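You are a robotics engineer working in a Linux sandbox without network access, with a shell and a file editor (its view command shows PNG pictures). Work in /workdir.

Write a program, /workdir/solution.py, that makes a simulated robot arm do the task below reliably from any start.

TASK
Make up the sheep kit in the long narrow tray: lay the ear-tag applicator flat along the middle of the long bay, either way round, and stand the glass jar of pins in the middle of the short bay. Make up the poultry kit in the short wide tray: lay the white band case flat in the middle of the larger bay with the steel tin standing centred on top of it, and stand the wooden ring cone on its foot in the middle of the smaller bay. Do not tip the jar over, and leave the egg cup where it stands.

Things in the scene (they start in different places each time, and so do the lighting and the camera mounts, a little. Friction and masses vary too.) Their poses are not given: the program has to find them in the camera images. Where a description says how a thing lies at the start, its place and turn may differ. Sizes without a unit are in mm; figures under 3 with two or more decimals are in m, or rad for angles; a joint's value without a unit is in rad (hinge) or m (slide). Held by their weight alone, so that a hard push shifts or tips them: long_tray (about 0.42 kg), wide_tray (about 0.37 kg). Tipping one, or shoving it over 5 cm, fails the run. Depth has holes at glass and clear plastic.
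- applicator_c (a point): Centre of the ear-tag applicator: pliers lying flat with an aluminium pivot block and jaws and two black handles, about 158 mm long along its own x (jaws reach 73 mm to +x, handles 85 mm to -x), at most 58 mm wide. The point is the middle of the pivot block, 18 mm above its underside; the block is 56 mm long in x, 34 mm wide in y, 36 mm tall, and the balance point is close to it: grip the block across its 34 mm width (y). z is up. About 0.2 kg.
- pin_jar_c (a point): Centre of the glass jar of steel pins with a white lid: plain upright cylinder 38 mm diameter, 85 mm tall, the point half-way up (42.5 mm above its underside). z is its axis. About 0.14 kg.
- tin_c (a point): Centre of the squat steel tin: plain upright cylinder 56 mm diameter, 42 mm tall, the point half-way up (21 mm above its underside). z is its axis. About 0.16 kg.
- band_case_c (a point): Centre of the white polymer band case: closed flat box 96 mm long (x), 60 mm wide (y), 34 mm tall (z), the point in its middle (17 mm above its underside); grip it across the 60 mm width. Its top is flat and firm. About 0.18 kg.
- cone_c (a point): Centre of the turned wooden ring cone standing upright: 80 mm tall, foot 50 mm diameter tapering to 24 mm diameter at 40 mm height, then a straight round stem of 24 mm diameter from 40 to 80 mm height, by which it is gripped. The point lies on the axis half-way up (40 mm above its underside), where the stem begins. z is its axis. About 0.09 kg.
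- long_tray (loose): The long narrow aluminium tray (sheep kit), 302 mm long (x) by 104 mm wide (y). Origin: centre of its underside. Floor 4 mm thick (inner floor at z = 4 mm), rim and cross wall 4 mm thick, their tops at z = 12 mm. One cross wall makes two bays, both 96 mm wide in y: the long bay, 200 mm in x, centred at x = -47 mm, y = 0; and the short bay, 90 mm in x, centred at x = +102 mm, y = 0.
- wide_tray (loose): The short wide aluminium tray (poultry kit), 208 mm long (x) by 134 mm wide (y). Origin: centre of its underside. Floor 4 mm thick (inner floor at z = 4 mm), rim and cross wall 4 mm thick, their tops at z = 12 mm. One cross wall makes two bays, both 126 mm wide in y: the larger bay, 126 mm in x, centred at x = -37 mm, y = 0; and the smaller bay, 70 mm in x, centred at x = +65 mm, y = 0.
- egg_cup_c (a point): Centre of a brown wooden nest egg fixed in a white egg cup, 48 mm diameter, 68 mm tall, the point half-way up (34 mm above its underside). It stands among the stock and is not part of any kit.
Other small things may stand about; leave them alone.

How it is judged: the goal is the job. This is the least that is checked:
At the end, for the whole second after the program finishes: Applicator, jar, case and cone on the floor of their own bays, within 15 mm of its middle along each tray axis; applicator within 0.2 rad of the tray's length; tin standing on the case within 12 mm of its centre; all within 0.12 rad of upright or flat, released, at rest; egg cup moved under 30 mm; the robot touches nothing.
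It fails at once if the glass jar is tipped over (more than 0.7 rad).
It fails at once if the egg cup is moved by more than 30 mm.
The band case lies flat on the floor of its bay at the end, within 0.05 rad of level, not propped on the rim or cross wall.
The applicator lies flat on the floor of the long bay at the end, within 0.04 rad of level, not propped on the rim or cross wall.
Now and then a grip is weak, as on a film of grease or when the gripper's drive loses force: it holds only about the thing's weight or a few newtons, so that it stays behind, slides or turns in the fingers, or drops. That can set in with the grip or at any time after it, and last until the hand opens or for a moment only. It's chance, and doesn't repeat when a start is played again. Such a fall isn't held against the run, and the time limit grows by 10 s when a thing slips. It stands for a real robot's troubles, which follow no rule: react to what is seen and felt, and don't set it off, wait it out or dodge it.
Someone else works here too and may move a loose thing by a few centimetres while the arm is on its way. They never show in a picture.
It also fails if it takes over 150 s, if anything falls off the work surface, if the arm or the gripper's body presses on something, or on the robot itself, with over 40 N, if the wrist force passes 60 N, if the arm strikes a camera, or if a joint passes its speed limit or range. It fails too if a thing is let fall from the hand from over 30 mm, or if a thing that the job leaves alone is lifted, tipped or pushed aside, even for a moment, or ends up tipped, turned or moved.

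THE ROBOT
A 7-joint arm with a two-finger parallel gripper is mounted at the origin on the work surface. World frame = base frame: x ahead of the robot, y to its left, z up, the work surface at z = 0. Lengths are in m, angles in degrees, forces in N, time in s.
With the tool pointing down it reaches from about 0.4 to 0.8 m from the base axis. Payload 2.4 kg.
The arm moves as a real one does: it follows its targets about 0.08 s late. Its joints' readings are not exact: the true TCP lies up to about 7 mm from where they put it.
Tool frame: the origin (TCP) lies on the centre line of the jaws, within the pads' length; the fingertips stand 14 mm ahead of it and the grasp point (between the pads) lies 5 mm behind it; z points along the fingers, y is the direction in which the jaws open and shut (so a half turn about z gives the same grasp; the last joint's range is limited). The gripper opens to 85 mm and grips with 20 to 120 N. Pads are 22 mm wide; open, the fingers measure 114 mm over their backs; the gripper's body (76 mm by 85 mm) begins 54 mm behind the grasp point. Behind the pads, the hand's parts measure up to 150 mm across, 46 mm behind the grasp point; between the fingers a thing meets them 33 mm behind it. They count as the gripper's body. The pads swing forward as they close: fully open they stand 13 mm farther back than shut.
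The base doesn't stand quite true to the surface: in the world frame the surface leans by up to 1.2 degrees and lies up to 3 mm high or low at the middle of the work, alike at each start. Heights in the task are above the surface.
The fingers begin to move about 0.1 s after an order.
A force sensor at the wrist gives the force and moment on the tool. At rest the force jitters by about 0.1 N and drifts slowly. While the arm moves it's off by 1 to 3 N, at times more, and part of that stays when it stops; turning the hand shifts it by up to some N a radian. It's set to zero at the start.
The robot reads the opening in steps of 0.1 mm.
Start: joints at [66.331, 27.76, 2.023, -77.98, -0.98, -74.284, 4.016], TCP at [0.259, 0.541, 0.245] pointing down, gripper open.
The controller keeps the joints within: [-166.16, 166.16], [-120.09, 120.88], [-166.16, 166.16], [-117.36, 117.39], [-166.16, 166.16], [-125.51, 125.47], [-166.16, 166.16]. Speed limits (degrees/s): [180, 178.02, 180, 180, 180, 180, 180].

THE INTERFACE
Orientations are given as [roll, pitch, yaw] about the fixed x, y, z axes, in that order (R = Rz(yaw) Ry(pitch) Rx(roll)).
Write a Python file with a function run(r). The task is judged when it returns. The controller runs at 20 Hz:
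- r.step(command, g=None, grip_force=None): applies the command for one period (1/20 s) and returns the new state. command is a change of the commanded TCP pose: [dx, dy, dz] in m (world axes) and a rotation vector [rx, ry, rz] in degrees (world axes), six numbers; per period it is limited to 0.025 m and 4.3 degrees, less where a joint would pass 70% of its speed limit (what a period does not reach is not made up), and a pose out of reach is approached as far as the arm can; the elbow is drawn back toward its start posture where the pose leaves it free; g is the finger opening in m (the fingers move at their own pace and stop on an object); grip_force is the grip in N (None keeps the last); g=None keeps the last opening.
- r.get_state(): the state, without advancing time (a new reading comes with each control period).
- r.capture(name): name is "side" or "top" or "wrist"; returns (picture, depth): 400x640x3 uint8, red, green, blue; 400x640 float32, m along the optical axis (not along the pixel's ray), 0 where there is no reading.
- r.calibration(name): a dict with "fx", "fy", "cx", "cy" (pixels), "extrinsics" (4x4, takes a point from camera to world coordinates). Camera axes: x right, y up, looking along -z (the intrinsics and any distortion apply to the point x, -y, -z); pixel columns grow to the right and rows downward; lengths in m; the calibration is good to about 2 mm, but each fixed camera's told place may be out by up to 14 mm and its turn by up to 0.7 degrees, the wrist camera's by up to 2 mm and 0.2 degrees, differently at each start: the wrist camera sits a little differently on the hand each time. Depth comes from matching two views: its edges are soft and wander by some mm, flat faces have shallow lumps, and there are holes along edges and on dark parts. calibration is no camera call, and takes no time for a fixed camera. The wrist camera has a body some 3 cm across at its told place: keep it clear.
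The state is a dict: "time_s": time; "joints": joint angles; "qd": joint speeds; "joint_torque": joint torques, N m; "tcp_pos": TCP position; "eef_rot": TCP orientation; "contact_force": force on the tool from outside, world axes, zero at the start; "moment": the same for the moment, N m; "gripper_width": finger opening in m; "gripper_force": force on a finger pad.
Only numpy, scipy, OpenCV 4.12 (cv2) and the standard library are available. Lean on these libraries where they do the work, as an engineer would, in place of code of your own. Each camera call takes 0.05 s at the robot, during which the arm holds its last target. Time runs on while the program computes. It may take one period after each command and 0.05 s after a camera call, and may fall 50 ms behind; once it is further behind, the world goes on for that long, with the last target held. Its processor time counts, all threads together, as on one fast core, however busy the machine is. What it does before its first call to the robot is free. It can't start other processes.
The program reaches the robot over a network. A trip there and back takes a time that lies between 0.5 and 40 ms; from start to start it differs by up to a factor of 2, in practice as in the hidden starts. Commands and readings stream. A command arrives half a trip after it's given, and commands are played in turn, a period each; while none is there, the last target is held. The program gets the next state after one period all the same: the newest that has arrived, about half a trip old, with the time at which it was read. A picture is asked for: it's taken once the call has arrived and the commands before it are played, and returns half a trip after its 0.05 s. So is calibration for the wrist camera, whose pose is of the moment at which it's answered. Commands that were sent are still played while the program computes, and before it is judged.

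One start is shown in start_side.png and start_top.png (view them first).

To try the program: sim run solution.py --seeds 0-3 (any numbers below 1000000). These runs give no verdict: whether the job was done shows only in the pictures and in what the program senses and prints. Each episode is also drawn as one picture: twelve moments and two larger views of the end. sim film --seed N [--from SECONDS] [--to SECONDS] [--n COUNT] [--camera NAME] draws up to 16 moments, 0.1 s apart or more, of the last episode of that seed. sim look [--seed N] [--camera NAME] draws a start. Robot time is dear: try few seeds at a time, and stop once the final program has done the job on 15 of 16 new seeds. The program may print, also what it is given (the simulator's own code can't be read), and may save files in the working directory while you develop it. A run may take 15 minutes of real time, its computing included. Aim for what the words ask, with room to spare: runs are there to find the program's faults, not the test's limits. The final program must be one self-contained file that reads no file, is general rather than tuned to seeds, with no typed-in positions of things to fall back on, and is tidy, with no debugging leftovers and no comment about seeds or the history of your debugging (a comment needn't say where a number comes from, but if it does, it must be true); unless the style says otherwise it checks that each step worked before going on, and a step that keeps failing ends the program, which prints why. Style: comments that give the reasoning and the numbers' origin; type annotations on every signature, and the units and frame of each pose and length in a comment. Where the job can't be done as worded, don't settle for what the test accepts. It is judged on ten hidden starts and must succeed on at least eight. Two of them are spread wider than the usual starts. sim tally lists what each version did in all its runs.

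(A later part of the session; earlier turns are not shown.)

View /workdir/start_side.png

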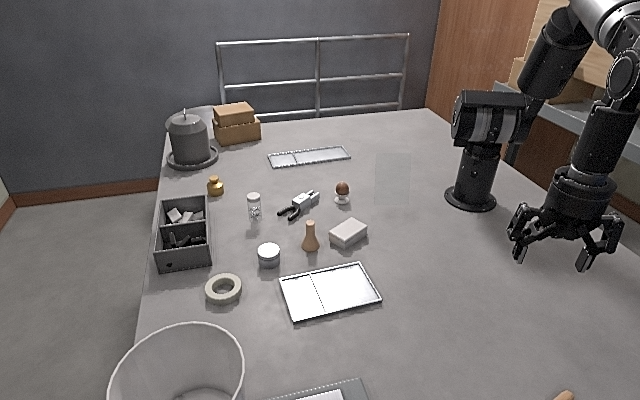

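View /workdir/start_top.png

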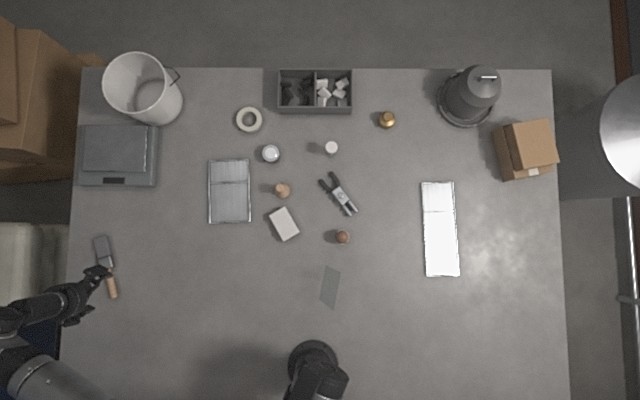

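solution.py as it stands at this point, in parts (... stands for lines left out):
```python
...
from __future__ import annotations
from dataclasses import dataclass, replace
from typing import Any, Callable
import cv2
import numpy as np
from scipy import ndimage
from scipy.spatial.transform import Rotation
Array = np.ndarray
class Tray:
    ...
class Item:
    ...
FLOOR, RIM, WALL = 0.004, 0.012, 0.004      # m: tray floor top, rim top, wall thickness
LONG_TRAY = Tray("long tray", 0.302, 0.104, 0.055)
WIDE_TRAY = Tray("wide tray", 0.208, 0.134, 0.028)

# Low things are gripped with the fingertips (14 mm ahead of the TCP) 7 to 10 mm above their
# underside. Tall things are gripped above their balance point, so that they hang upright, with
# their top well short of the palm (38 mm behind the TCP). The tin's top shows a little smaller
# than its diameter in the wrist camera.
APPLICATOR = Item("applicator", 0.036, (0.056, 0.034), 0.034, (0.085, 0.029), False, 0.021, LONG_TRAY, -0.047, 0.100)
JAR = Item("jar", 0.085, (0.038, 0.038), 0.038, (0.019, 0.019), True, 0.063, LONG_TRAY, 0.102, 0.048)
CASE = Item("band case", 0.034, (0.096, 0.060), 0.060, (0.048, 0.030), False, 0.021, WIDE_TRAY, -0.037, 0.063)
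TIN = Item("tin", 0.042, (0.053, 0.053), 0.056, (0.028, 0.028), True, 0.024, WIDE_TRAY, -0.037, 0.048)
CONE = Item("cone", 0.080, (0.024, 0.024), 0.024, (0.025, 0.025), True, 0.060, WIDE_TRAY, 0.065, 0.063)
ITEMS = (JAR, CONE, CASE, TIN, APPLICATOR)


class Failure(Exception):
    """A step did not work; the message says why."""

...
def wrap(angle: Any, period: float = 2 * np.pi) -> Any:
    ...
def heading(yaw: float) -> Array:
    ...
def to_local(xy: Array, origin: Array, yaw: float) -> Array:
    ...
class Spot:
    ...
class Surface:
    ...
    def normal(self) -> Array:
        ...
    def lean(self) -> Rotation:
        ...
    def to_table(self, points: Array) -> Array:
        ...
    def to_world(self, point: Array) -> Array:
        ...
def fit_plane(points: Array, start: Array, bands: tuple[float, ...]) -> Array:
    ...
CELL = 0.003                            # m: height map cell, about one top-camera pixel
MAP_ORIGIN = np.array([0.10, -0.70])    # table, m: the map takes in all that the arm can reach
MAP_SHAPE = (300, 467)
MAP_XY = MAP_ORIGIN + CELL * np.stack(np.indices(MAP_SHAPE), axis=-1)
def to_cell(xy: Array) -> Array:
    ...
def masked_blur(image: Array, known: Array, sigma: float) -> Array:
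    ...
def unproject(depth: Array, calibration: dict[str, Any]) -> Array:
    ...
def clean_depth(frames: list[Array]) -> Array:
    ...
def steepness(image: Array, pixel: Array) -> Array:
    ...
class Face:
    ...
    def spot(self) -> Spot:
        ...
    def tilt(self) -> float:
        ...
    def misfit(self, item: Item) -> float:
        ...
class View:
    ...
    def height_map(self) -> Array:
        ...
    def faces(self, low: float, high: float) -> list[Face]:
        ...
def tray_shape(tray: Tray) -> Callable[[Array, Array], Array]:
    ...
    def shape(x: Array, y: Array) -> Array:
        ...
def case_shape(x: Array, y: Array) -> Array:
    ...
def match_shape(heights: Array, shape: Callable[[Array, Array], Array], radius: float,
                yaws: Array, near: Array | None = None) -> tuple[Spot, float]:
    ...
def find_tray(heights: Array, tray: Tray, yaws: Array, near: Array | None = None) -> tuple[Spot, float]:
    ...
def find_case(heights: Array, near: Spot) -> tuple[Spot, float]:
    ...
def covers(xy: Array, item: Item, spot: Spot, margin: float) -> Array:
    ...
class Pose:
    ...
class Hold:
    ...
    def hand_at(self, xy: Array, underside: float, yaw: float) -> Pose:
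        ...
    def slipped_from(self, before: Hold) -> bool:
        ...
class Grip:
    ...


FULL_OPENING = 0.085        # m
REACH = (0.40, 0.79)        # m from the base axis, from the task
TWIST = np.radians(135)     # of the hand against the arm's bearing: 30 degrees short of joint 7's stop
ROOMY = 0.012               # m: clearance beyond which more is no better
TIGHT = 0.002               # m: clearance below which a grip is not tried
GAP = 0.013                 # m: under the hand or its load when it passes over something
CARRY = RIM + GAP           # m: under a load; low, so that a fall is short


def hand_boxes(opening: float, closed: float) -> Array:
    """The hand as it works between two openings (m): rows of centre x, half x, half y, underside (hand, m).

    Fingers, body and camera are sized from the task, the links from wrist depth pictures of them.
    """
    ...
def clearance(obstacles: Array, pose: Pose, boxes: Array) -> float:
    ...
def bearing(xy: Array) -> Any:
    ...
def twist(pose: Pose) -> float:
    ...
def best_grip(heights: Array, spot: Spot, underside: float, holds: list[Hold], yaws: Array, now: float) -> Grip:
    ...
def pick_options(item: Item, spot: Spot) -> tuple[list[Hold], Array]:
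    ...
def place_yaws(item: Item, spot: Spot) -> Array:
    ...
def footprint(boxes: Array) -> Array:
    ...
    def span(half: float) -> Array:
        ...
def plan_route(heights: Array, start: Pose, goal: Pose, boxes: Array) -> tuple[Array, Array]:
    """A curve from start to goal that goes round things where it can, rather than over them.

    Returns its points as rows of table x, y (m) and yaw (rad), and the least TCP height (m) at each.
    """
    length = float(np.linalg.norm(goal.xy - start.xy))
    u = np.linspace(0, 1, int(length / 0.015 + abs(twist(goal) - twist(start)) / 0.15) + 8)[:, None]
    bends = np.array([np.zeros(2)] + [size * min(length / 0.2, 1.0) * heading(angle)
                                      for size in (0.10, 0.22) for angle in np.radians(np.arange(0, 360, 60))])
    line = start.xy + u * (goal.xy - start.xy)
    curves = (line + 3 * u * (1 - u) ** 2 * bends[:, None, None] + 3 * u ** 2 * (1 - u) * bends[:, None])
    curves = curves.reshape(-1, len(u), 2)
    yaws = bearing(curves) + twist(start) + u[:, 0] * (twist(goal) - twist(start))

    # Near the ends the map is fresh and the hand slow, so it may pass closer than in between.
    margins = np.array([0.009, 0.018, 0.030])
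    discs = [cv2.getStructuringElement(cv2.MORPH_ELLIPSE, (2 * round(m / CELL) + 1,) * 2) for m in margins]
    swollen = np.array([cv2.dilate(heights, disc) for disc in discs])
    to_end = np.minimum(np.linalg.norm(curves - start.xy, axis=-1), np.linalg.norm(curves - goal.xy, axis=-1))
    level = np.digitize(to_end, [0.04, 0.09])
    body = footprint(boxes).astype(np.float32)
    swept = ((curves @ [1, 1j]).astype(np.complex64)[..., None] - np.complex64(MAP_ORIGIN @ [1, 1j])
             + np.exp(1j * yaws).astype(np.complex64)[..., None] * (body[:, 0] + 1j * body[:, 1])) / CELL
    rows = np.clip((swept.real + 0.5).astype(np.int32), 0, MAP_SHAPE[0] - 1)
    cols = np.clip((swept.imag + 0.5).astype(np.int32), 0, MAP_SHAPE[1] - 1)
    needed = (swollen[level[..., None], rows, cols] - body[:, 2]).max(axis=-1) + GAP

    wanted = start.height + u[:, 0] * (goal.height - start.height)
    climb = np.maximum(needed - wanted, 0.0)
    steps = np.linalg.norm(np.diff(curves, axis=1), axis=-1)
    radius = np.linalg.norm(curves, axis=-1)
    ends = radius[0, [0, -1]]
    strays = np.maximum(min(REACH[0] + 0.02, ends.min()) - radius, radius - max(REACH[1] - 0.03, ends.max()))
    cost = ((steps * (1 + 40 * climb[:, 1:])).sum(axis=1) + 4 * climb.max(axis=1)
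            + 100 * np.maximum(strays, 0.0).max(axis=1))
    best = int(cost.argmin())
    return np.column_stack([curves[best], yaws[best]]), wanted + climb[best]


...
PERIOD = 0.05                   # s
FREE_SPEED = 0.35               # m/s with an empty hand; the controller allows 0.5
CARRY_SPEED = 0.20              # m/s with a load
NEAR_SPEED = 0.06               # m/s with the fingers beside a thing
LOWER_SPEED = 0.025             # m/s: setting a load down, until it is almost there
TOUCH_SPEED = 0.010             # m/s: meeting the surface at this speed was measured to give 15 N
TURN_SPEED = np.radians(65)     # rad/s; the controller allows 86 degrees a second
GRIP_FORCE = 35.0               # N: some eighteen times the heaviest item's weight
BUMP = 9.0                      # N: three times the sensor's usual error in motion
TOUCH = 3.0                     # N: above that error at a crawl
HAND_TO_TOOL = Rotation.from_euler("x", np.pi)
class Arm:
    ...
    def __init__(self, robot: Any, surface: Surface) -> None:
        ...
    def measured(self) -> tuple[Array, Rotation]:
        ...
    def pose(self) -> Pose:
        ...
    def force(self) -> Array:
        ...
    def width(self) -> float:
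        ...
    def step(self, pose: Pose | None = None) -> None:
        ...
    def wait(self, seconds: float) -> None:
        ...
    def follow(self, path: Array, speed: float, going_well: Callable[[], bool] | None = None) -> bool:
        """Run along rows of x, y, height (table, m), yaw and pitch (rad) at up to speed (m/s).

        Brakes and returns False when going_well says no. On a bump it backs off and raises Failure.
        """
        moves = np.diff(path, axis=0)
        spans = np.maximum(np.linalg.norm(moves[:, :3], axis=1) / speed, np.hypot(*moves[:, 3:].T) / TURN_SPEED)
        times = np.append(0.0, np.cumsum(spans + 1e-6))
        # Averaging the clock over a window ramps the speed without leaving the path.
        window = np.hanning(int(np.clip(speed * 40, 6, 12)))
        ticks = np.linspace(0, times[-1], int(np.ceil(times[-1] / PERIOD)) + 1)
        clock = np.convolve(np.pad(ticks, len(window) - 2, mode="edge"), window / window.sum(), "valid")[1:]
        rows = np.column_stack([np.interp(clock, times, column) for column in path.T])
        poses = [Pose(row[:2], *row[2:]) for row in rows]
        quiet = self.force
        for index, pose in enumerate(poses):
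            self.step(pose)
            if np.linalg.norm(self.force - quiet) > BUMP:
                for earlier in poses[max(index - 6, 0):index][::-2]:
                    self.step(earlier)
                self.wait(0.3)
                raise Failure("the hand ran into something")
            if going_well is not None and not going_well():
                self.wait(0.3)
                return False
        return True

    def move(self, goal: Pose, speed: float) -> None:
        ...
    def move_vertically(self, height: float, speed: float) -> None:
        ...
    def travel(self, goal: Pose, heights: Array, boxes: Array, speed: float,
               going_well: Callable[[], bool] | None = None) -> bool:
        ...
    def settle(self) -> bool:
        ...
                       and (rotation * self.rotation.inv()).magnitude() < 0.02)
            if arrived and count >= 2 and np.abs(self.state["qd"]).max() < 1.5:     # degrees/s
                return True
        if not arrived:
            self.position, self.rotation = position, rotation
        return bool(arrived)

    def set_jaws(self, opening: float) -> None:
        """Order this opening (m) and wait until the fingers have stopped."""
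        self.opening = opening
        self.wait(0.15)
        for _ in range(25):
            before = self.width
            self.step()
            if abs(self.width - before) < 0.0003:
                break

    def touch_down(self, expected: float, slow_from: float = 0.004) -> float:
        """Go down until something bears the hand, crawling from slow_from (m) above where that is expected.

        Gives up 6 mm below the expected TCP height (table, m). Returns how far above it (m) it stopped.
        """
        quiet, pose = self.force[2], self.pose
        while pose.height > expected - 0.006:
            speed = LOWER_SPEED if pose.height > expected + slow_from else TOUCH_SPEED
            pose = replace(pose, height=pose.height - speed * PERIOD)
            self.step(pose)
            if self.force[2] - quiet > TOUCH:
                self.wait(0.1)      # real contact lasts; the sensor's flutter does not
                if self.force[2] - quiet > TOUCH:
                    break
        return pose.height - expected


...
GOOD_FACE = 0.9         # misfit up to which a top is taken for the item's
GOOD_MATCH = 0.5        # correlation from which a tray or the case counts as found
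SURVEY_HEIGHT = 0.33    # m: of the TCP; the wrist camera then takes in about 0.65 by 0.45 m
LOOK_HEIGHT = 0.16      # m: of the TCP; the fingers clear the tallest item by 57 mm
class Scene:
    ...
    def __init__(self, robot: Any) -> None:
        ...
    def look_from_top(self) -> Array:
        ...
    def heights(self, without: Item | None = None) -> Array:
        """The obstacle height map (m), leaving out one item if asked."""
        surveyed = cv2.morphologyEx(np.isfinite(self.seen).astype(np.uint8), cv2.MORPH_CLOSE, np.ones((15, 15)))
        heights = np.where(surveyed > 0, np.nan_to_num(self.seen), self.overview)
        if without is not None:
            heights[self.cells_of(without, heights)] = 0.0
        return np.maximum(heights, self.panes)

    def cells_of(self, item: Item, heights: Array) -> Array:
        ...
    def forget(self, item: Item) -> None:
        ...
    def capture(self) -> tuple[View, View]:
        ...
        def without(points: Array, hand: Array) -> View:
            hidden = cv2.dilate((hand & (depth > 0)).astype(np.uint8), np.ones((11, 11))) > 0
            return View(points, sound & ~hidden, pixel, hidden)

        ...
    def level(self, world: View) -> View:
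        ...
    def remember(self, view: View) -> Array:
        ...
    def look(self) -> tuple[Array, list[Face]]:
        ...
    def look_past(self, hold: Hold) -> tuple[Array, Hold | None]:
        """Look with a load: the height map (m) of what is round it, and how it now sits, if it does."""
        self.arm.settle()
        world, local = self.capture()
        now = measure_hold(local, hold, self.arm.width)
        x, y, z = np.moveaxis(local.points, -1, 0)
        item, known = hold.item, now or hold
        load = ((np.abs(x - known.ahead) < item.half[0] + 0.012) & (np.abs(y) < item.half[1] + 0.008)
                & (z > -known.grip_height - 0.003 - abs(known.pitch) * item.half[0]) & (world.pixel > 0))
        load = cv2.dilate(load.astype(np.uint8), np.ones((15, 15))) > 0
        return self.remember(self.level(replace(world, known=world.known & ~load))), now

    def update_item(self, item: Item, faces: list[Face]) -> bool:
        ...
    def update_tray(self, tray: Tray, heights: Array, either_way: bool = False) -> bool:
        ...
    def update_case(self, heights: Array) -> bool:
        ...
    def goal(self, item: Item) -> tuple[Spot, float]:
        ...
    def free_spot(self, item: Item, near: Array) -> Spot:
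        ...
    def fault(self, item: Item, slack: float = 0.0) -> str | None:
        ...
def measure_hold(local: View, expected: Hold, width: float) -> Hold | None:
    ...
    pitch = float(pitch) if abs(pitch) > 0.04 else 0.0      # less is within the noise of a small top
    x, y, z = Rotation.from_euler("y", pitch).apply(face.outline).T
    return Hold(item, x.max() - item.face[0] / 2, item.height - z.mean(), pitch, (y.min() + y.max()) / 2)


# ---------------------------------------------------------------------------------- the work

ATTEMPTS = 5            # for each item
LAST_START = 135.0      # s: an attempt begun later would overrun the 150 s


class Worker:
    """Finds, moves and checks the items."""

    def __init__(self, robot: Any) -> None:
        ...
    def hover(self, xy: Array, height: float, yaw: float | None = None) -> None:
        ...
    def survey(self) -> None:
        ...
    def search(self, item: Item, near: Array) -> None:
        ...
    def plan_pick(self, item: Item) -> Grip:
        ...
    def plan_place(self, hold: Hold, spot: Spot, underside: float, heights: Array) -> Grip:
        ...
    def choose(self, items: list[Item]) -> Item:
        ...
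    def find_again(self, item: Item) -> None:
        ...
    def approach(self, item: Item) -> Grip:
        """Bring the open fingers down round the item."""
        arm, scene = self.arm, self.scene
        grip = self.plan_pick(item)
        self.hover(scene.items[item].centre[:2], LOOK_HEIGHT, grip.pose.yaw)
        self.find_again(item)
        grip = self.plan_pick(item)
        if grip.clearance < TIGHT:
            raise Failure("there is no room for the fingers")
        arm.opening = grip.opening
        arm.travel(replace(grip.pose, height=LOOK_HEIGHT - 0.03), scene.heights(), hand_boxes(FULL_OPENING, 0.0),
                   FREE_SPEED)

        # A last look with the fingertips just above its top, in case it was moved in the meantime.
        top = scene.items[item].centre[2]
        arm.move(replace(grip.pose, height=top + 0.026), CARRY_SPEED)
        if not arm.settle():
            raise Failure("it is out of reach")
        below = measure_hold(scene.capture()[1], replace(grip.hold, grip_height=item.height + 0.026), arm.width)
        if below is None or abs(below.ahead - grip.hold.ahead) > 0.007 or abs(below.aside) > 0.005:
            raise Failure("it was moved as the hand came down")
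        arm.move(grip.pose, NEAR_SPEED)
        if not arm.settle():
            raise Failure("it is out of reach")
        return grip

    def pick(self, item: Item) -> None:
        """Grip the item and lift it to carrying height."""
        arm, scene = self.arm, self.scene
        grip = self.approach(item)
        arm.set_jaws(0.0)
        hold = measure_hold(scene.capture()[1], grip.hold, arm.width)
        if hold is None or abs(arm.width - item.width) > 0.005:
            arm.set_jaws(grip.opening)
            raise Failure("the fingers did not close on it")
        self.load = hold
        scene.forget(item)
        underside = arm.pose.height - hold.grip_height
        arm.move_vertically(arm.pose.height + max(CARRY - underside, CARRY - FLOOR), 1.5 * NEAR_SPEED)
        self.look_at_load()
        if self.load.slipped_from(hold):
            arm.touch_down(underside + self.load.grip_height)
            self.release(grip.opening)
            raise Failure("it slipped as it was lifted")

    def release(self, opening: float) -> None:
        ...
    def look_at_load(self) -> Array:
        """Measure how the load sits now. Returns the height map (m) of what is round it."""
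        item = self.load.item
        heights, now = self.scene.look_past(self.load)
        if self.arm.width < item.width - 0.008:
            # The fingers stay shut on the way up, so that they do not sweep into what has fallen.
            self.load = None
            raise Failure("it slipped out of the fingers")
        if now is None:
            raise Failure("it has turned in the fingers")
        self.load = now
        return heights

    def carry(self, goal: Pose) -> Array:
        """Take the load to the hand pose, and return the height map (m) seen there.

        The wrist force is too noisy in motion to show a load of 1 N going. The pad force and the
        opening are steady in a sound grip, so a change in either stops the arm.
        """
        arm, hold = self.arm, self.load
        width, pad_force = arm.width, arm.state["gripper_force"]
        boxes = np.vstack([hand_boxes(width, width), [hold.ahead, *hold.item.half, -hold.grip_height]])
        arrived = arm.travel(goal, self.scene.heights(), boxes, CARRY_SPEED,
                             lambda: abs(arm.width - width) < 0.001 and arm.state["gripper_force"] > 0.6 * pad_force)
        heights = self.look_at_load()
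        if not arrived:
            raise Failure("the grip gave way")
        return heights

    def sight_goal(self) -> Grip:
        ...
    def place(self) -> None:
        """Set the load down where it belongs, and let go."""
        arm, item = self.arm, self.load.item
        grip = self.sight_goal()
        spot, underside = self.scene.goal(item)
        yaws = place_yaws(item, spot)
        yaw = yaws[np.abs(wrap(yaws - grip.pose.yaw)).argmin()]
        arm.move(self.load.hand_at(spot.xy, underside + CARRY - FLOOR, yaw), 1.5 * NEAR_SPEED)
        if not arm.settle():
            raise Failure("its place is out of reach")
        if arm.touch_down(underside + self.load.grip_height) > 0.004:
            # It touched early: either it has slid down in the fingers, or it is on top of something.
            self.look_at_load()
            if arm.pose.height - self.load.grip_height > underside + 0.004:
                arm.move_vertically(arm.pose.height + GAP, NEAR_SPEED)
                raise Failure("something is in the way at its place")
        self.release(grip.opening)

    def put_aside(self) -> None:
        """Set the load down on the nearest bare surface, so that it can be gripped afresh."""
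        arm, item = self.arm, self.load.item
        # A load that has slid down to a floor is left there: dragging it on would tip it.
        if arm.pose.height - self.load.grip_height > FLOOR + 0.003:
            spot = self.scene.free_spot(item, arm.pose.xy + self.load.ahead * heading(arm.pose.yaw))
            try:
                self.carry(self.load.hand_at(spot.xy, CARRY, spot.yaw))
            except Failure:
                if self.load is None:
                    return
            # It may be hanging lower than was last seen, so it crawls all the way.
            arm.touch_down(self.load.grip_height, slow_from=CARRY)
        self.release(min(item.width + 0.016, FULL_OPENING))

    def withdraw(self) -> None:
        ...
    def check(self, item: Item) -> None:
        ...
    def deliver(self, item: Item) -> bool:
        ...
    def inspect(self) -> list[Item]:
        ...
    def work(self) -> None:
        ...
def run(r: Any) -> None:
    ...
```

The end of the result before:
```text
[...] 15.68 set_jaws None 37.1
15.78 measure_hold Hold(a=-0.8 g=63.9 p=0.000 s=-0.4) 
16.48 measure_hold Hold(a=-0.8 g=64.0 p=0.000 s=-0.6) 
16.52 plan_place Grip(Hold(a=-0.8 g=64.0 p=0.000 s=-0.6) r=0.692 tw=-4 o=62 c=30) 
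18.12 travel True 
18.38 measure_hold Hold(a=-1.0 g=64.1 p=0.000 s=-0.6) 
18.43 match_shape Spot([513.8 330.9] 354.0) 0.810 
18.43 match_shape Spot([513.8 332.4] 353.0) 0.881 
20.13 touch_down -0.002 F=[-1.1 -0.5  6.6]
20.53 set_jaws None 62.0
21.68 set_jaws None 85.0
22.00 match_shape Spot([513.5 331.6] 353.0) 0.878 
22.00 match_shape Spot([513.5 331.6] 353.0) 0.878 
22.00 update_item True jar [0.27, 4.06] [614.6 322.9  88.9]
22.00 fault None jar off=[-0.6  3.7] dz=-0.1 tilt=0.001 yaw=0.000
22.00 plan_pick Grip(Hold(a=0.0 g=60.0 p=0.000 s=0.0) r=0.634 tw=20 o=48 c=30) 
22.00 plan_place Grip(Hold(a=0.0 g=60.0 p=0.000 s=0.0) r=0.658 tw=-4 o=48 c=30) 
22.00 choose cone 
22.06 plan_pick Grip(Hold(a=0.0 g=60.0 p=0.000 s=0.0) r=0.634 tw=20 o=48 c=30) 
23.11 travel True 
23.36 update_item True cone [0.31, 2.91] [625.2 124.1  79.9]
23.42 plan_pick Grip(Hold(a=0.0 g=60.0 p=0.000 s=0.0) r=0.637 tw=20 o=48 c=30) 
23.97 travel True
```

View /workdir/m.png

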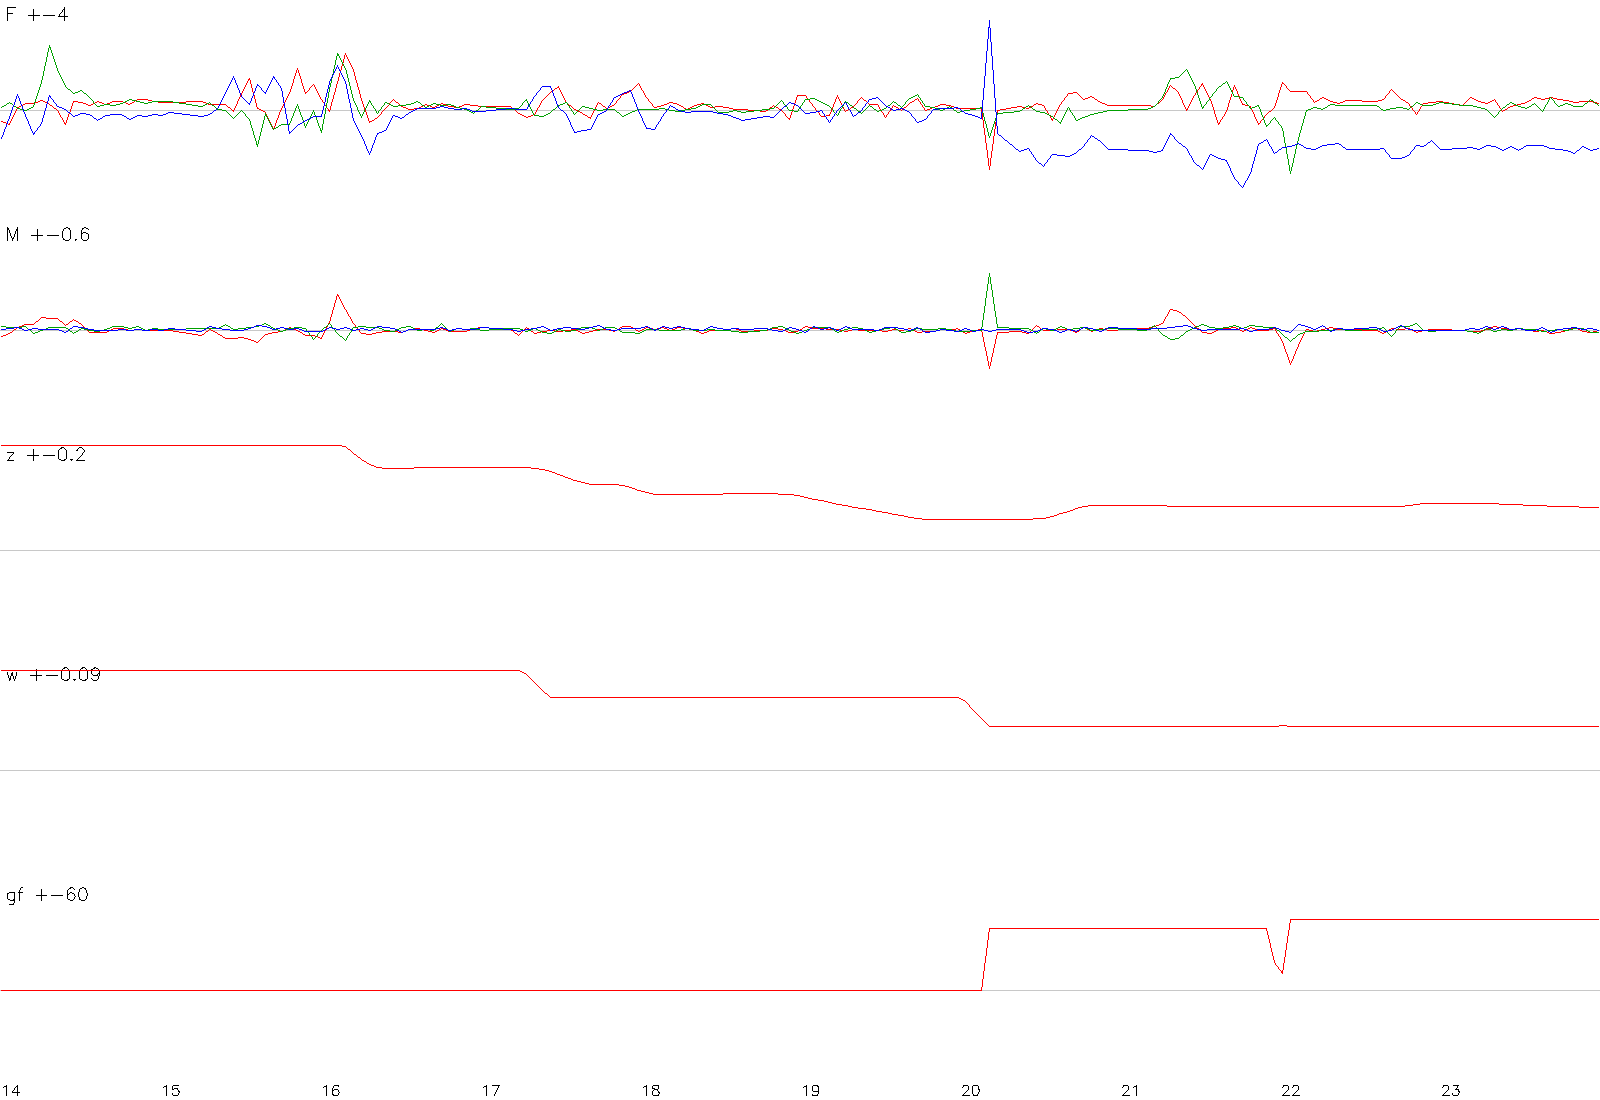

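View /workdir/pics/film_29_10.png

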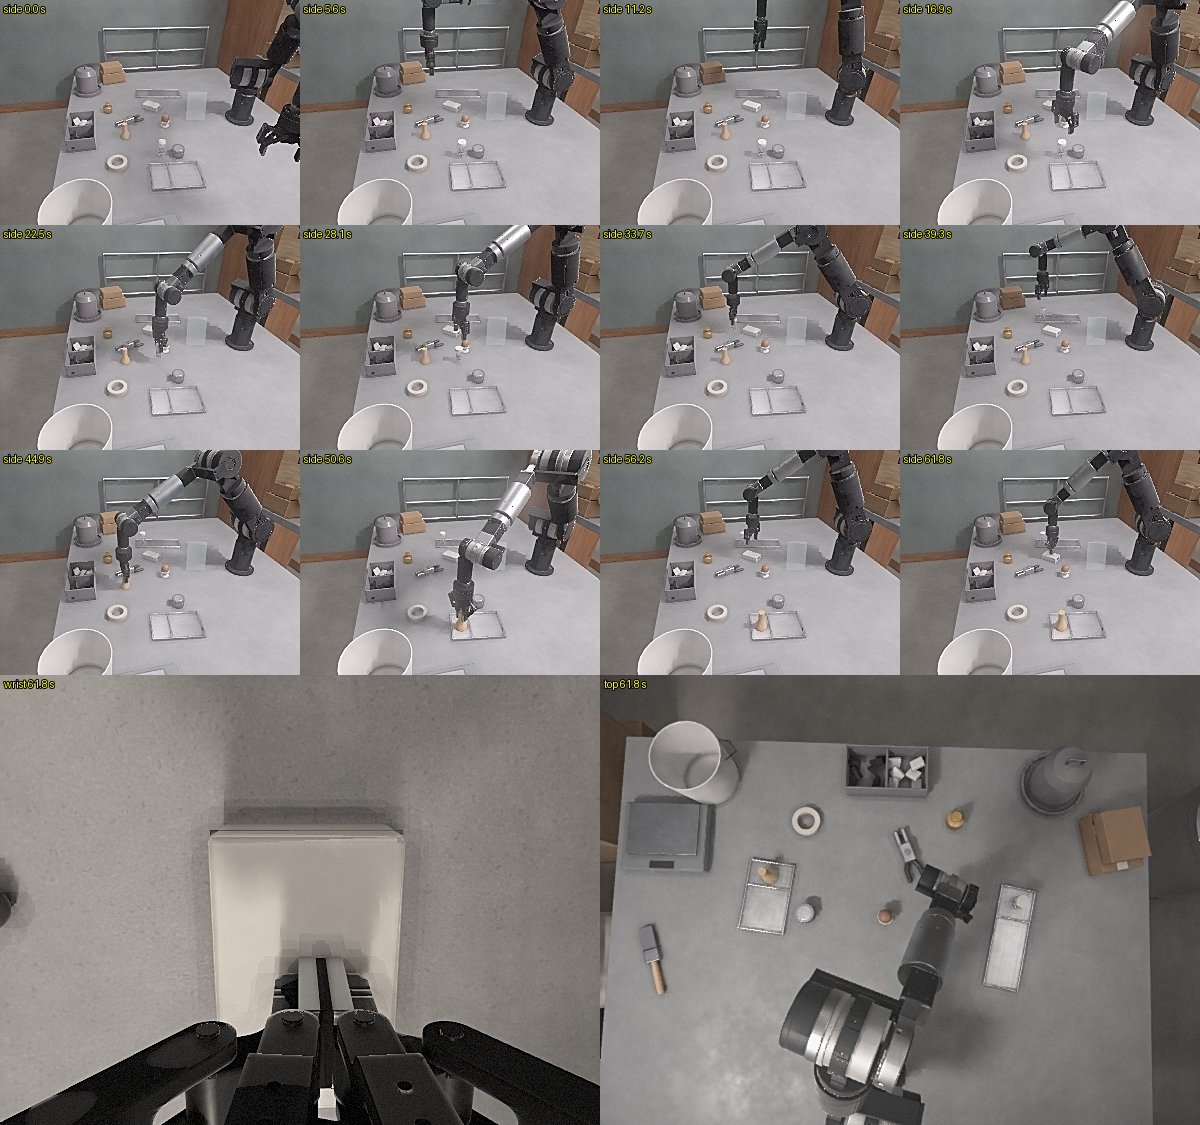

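```bash
cd /workdir; python3 - <<'E'
import pickle,numpy as np,glob
for f in sorted(glob.glob('d/229*.pkl')+glob.glob('d/231*.pkl')):
    S=[l[2] for l in pickle.load(open(f,'rb'))[0]]
    s=min(S,key=lambda s:s['joints'][3]);print(f,s['time_s'],s['joints'].round(1),np.hypot(*s['tcp_pos'][:2]).round(3),s['tcp_pos'][2].round(3),s['eef_rot'].round(1))
E
grep -h "plan_p" d/22916.435.txt | sort -t= -k6 | head -4; awk '$1>33&&$1<42' d/22916.435.txt; for s in 14 16 18 21 23 24 25; do sim look --seed $s --camera top; done; python3 -c "
import cv2,numpy as np,glob,os
f=sorted(glob.glob('pics/look_*'),key=os.path.getmtime)[-7:]
a=[cv2.imread(x)[50:330,110:510] for x in f];a.append(a[0]*0)
cv2.imwrite('m.png',np.vstack([np.hstack(a[:4]),np.hstack(a[4:])]))"
```

View /workdir/m.png

```text
d/22916.429.pkl 46.775 [  21.8   25.6   -2.7 -115.2    2.5  -38.8  -32.3] 0.445 0.05 [-179.9   -0.6   49.7]
d/22916.433.pkl 12.2583 [  -2.4    7.9    9.6 -112.    -0.7  -59.4    5. ] 0.432 0.199 [-179.2   -0.8    2.6]
d/22916.435.pkl 39.1833 [  22.9   29.9   -6.4 -115.4    6.   -34.7  -25.4] 0.442 0.019 [-179.9   -0.4   38. ]
d/22916.614.pkl 63.25 [  37.9   31.7  -20.7 -116.9   19.9  -34.4   29.6] 0.408 0.018 [-1.795e+02  1.000e-01 -2.600e+01]
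d/23163.211.pkl 48.7917 [  33.9   25.4    0.5 -116.5    0.   -37.9   36.7] 0.443 0.044 [-179.7   -0.    -2.4]
d/23163.213.pkl 15.025 [  16.6   26.2   -0.3 -111.6    0.8  -42.2    3.3] 0.468 0.06 [-179.6    0.    12.4]
d/23163.220.pkl 65.6167 [ -18.6   25.9    0.2 -116.2    0.6  -38.   -18.9] 0.443 0.042 [-179.5   -0.2    0. ]
d/23163.226.pkl 32.3167 [  14.    28.    -4.4 -104.8    3.4  -47.3    1. ] 0.499 0.082 [-179.5   -0.     6.9]
11.74 plan_pick Grip(Hold(a=0.0 g=63.0 p=0.000 s=0.0) r=0.437 tw=0 o=62 c=30) 
11.74 plan_pick Grip(Hold(a=0.0 g=63.0 p=0.000 s=0.0) r=0.437 tw=0 o=62 c=30) 
13.13 plan_pick Grip(Hold(a=0.0 g=63.0 p=0.000 s=0.0) r=0.437 tw=0 o=62 c=30) 
34.62 plan_pick Grip(Hold(a=0.0 g=21.0 p=0.000 s=0.0) r=0.441 tw=25 o=84 c=30) 
33.08 set_jaws None 48.0
34.33 set_jaws None 85.0
34.62 match_shape Spot([454.4 409.1] 4.0) 0.822 
34.62 match_shape Spot([454.5 407.6] 6.0) 0.851 
34.62 update_item True cone [0.27] [520.7 415.6  84. ]
34.62 fault None cone off=[1.6 1. ] dz=-0.0 tilt=0.020 yaw=0.000
34.62 plan_pick Grip(Hold(a=0.0 g=21.0 p=0.000 s=0.0) r=0.441 tw=25 o=84 c=30) 
34.62 plan_place Grip(Hold(a=0.0 g=21.0 p=0.000 s=0.0) r=0.581 tw=-38 o=72 c=16) 
34.62 choose band case 
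34.62 plan_pick Grip(Hold(a=0.0 g=21.0 p=0.000 s=0.0) r=0.441 tw=25 o=84 c=30) 
36.11 travel True 
36.34 update_item True band case [0.12] [429.6 102.6  33.9]
36.39 plan_pick Grip(Hold(a=0.0 g=21.0 p=0.000 s=0.0) r=0.442 tw=25 o=84 c=30) 
36.94 travel True 
37.83 measure_hold Hold(a=-0.5 g=59.9 p=0.000 s=-0.9) 
39.23 set_jaws None 59.2
39.32 measure_hold Hold(a=-0.8 g=21.7 p=0.000 s=1.0) 
40.00 measure_hold Hold(a=-0.8 g=21.7 p=0.000 s=0.8) 
40.05 plan_place Grip(Hold(a=-0.8 g=21.7 p=0.000 s=0.8) r=0.582 tw=-38 o=84 c=30) 
41.90 travel True 
picture: /workdir/pics/look_8.png
picture: /workdir/pics/look_9.png
picture: /workdir/pics/look_10.png
picture: /workdir/pics/look_11.png
picture: /workdir/pics/look_12.png
picture: /workdir/pics/look_13.png
picture: /workdir/pics/look_14.png
```

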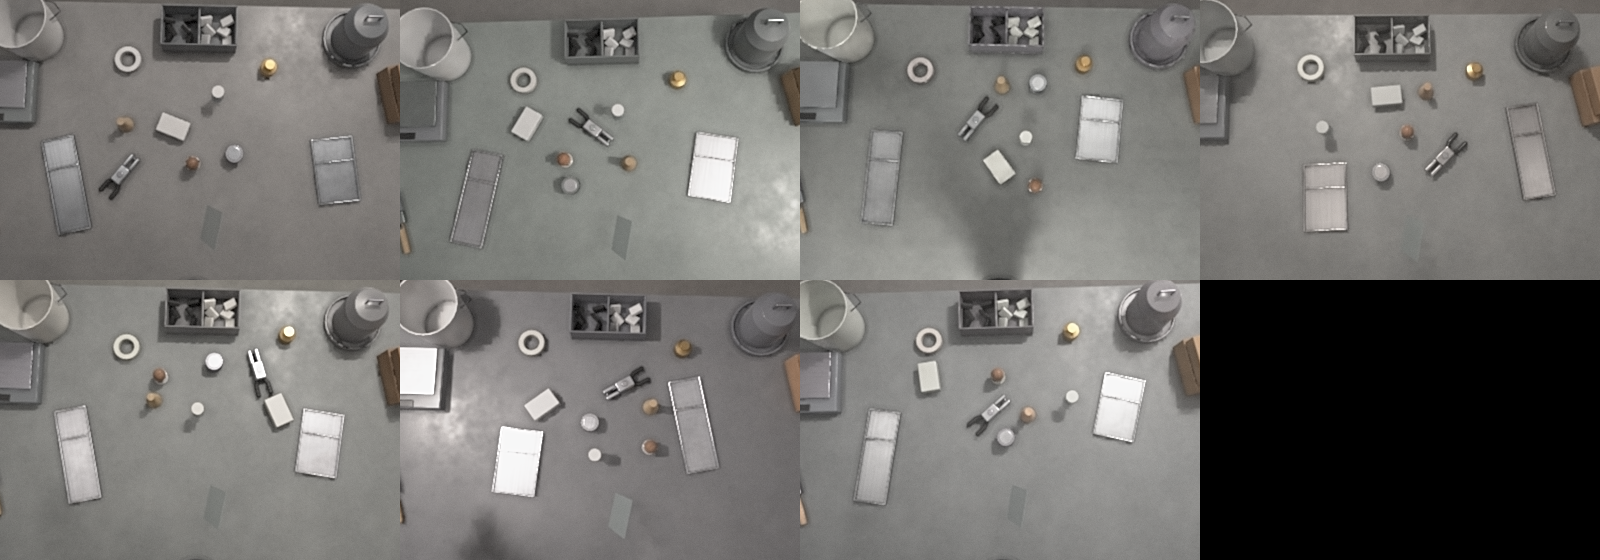

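```bash
cd /workdir; python3 - <<'E'
s=open('solution.py').read()
def rep(a,b):
    global s
    assert s.count(a)==1,(s.count(a),a); s=s.replace(a,b)
rep("True, 0.063, LONG","True, 0.068, LONG");rep("True, 0.060, WIDE","True, 0.063, WIDE")
rep('''GAP = 0.013                 # m: under the hand or its load when it passes over something
CARRY = RIM + GAP           # m: under a load; low, so that a fall is short
''','''GAP = 0.013                 # m: under the hand when it passes over something
# A load can slide down about 30 mm and still be in the fingers. It is carried so that it would even
# then not be dragged into a rim, but no higher, and round other things, so that a fall does no harm.
LOAD_GAP = 0.033            # m: under a load when it passes over something
CARRY = RIM + LOAD_GAP      # m: a load's usual height above the surface
''')
rep('''[hold.ahead, *hold.item.half, -hold.grip_height]])
''','''[hold.ahead, *hold.item.half, GAP - LOAD_GAP - hold.grip_height]])
''')
rep('''        boxes = np.vstack([hand_boxes(width, width), [hold.ahead, *hold.item.half, GAP - LOAD_GAP - hold.grip_height]])
''','''        load_box = [hold.ahead, *hold.item.half, GAP - LOAD_GAP - hold.grip_height]
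        boxes = np.vstack([hand_boxes(width, width), load_box])
''')
rep('''    strays = np.maximum(min(REACH[0] + 0.02, ends.min()) - radius, radius - max(REACH[1] - 0.03, ends.max()))
    cost = ((steps * (1 + 40 * climb[:, 1:])).sum(axis=1) + 4 * climb.max(axis=1)
            + 100 * np.maximum(strays, 0.0).max(axis=1))
''','''    strays = np.maximum(min(REACH[0] + 0.04, ends.min()) - radius, radius - max(REACH[1] - 0.03, ends.max()))
    # A wider berth is worth a small detour, as a thing may have been moved since it was seen.
    berth = CELL * ndimage.distance_transform_edt(heights < goal.height + body[:, 2].min() + 0.01)
    crowding = np.clip(1 - berth[tuple(np.moveaxis(to_cell(curves), -1, 0))] / 0.13, 0.0, 1.0)
    # The cost is in metres of detour: 25 mm of climb doubles a stretch, and leaving the reach is ruled out.
    cost = ((steps * (1 + 40 * climb + 2 * crowding)[:, 1:]).sum(axis=1) + 4 * climb.max(axis=1)
            + 100 * np.maximum(strays, 0.0).max(axis=1))
''')
rep('''            if np.linalg.norm(self.force - quiet) > BUMP:
''','''            # A force that was there at the start and goes away is no bump.
            if np.linalg.norm(self.force - quiet) > BUMP and np.linalg.norm(self.force) > np.linalg.norm(quiet):
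''')
rep('''    def set_jaws(''','''    def reach(self, goal: Pose, speed: float) -> None:
        """Move to the pose at up to speed (m/s) and make sure of it: near its limits the arm may fall short."""
        for _ in range(3):
            self.move(goal, speed)
            if self.settle():
                return
        raise Failure("the arm does not reach there")

    def set_jaws(''')
rep('''        arm.move(replace(grip.pose, height=top + 0.026), CARRY_SPEED)
        if not arm.settle():
            raise Failure("it is out of reach")
''','''        arm.reach(replace(grip.pose, height=top + 0.026), CARRY_SPEED)
''')
rep('''        arm.move(grip.pose, NEAR_SPEED)
        if not arm.settle():
            raise Failure("it is out of reach")
''','''        arm.reach(grip.pose, NEAR_SPEED)
''')
rep('''        arm.move(self.load.hand_at(spot.xy, underside + CARRY - FLOOR, yaw), 1.5 * NEAR_SPEED)
        if not arm.settle():
            raise Failure("its place is out of reach")
''','''        arm.reach(self.load.hand_at(spot.xy, underside + RIM + GAP, yaw), NEAR_SPEED)
''')
rep("        arm.set_jaws(0.0)\n","        arm.set_jaws(item.width - SQUEEZE)\n")
rep('''        """Grip the item and lift it to carrying height."""''','''        """Grip the item, lift it a little and see that it has come along."""''')
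rep("arm.move_vertically(arm.pose.height + max(CARRY - underside, CARRY - FLOOR), 1.5 * NEAR_SPEED)","arm.move_vertically(arm.pose.height + 0.015, NEAR_SPEED)")
rep('''        if self.arm.width < item.width - 0.008:
            # The fingers stay shut on the way up, so that they do not sweep into what has fallen.
''','''        if self.arm.width < item.width - SQUEEZE / 2:
            # The fingers stay as they are on the way up, so that they do not sweep into what has fallen.
''')
rep('''ATTEMPTS = 5 ''','''SQUEEZE = 0.014         # m: the jaws are ordered this far within the item; if it is lost they stop there
ATTEMPTS = 5 ''')
rep('''            # It may be hanging lower than was last seen, so it crawls all the way.
            arm.touch_down(self.load.grip_height, slow_from=CARRY)
''','''            arm.touch_down(self.load.grip_height)
''')
rep('''    def touch_down(self, expected: float, slow_from: float = 0.004) -> float:
        """Go down until something bears the hand, crawling from slow_from (m) above where that is expected.

        Gives up 6 mm below the expected TCP height (table, m). Returns how far above it (m) it stopped.
''','''    def touch_down(self, expected: float) -> float:
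        """Go down until something bears the hand, which is expected at this TCP height (table, m).

        Crawls from 4 mm above that and gives up 6 mm below. Returns how far above (m) it stopped.
''')
rep("expected + slow_from","expected + 0.004")
rep("np.ones((15, 15)))\n        heights = np.where(surveyed","np.ones((11, 11)))\n        heights = np.where(surveyed")
rep('''        surveyed = cv2.morph''','''        # The narrow strips that things hide behind themselves count as bare surface.
        surveyed = cv2.morph''')
open('solution.py','w').write(s)
E
cat solution.py dbg_tail.py > dbg.py; rm d/227*.pkl d/229*.pkl; sim run dbg.py --seeds 16,6,23,24
```

```text
seed 16: ran (106.33 s, 3.38 s of it while the program computed)
  peaks (forces smoothed over 0.04 s; joint_speed as a share of its limit): {'wrist_N': 17.63, 'joint_speed': 0.38}; upsets: ['applicator was moved 20 mm at 10.4 s']
  printed:
    16 s, jar: the grip gave way
    54 s, band case: it slipped as it was lifted
    Both kits are made up.
    log 23414.850
    101.27 fault None jar off=[-1.  3.] dz=-0.3 tilt=0.016 yaw=0.000
    101.27 fault None applicator off=[1.6 1.7] dz=-0.2 tilt=0.009 yaw=0.010
    104.92 fault None cone off=[ 2.  -0.3] dz=-0.3 tilt=0.023 yaw=-0.000
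    104.92 fault None band case off=[2.8 2.2] dz=-0.2 tilt=0.001 yaw=-0.031
    104.92 fault None tin off=[-1.  -0.8] dz=-0.0 tilt=0.006 yaw=-0.000
seed 6: ran (84.63 s, 3.14 s of it while the program computed)
  peaks (forces smoothed over 0.04 s; joint_speed as a share of its limit): {'wrist_N': 15.73, 'joint_speed': 0.4}
  printed:
    Both kits are made up.
    log 23414.879
    79.62 fault None jar off=[ 1.  -1.4] dz=-0.1 tilt=0.007 yaw=-0.000
    79.62 fault None applicator off=[-0.6  0.4] dz=0.0 tilt=0.006 yaw=0.032
    83.22 fault None cone off=[1.8 1.3] dz=-0.1 tilt=0.009 yaw=0.000
    83.22 fault None band case off=[2.6 0.8] dz=-0.1 tilt=0.001 yaw=0.011
    83.22 fault None tin off=[-1.6 -0. ] dz=0.4 tilt=0.006 yaw=0.000
seed 23: ran (90.01 s, 3.19 s of it while the program computed)
  peaks (forces smoothed over 0.04 s; joint_speed as a share of its limit): {'wrist_N': 15.74, 'joint_speed': 0.41}; upsets: ['applicator was moved 27 mm at 14.8 s']
  printed:
    Both kits are made up.
    log 23414.853
    84.88 fault None jar off=[-0.5  1.2] dz=-0.2 tilt=0.002 yaw=0.000
    84.88 fault None applicator off=[1.8 2.7] dz=-0.0 tilt=0.012 yaw=-0.018
    88.59 fault None cone off=[ 2.2 -0.6] dz=-0.2 tilt=0.016 yaw=-0.000
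    88.64 fault None band case off=[ 2.2 -1. ] dz=-0.2 tilt=0.001 yaw=0.008
    88.64 fault None tin off=[-0.1 -2. ] dz=0.2 tilt=0.005 yaw=0.000
seed 24: ran (98.15 s, 3.2 s of it while the program computed)
  peaks (forces smoothed over 0.04 s; joint_speed as a share of its limit): {'wrist_N': 18.05, 'joint_speed': 0.4}; upsets: ['applicator was moved 35 mm at 21.2 s']
  printed:
    65 s, tin: it slipped as it was lifted
    Both kits are made up.
    log 23414.851
    93.67 fault None jar off=[1.6 0.9] dz=-0.1 tilt=0.005 yaw=-0.000
    93.67 fault None applicator off=[-1.1  1.8] dz=0.0 tilt=0.009 yaw=-0.016
    96.75 fault None cone off=[-0.9  2.6] dz=-0.0 tilt=0.043 yaw=0.000
    96.75 fault None band case off=[0.6 3.5] dz=-0.1 tilt=0.001 yaw=-0.026
    96.75 fault None tin off=[ 0.6 -2.1] dz=0.3 tilt=0.004 yaw=0.000
seed 6 drawn, picture: /workdir/pics/film_33_6.png
seed 16 drawn, picture: /workdir/pics/film_33_16.png
seed 23 drawn, picture: /workdir/pics/film_33_23.png
seed 24 drawn, picture: /workdir/pics/film_33_24.png
4 run
```

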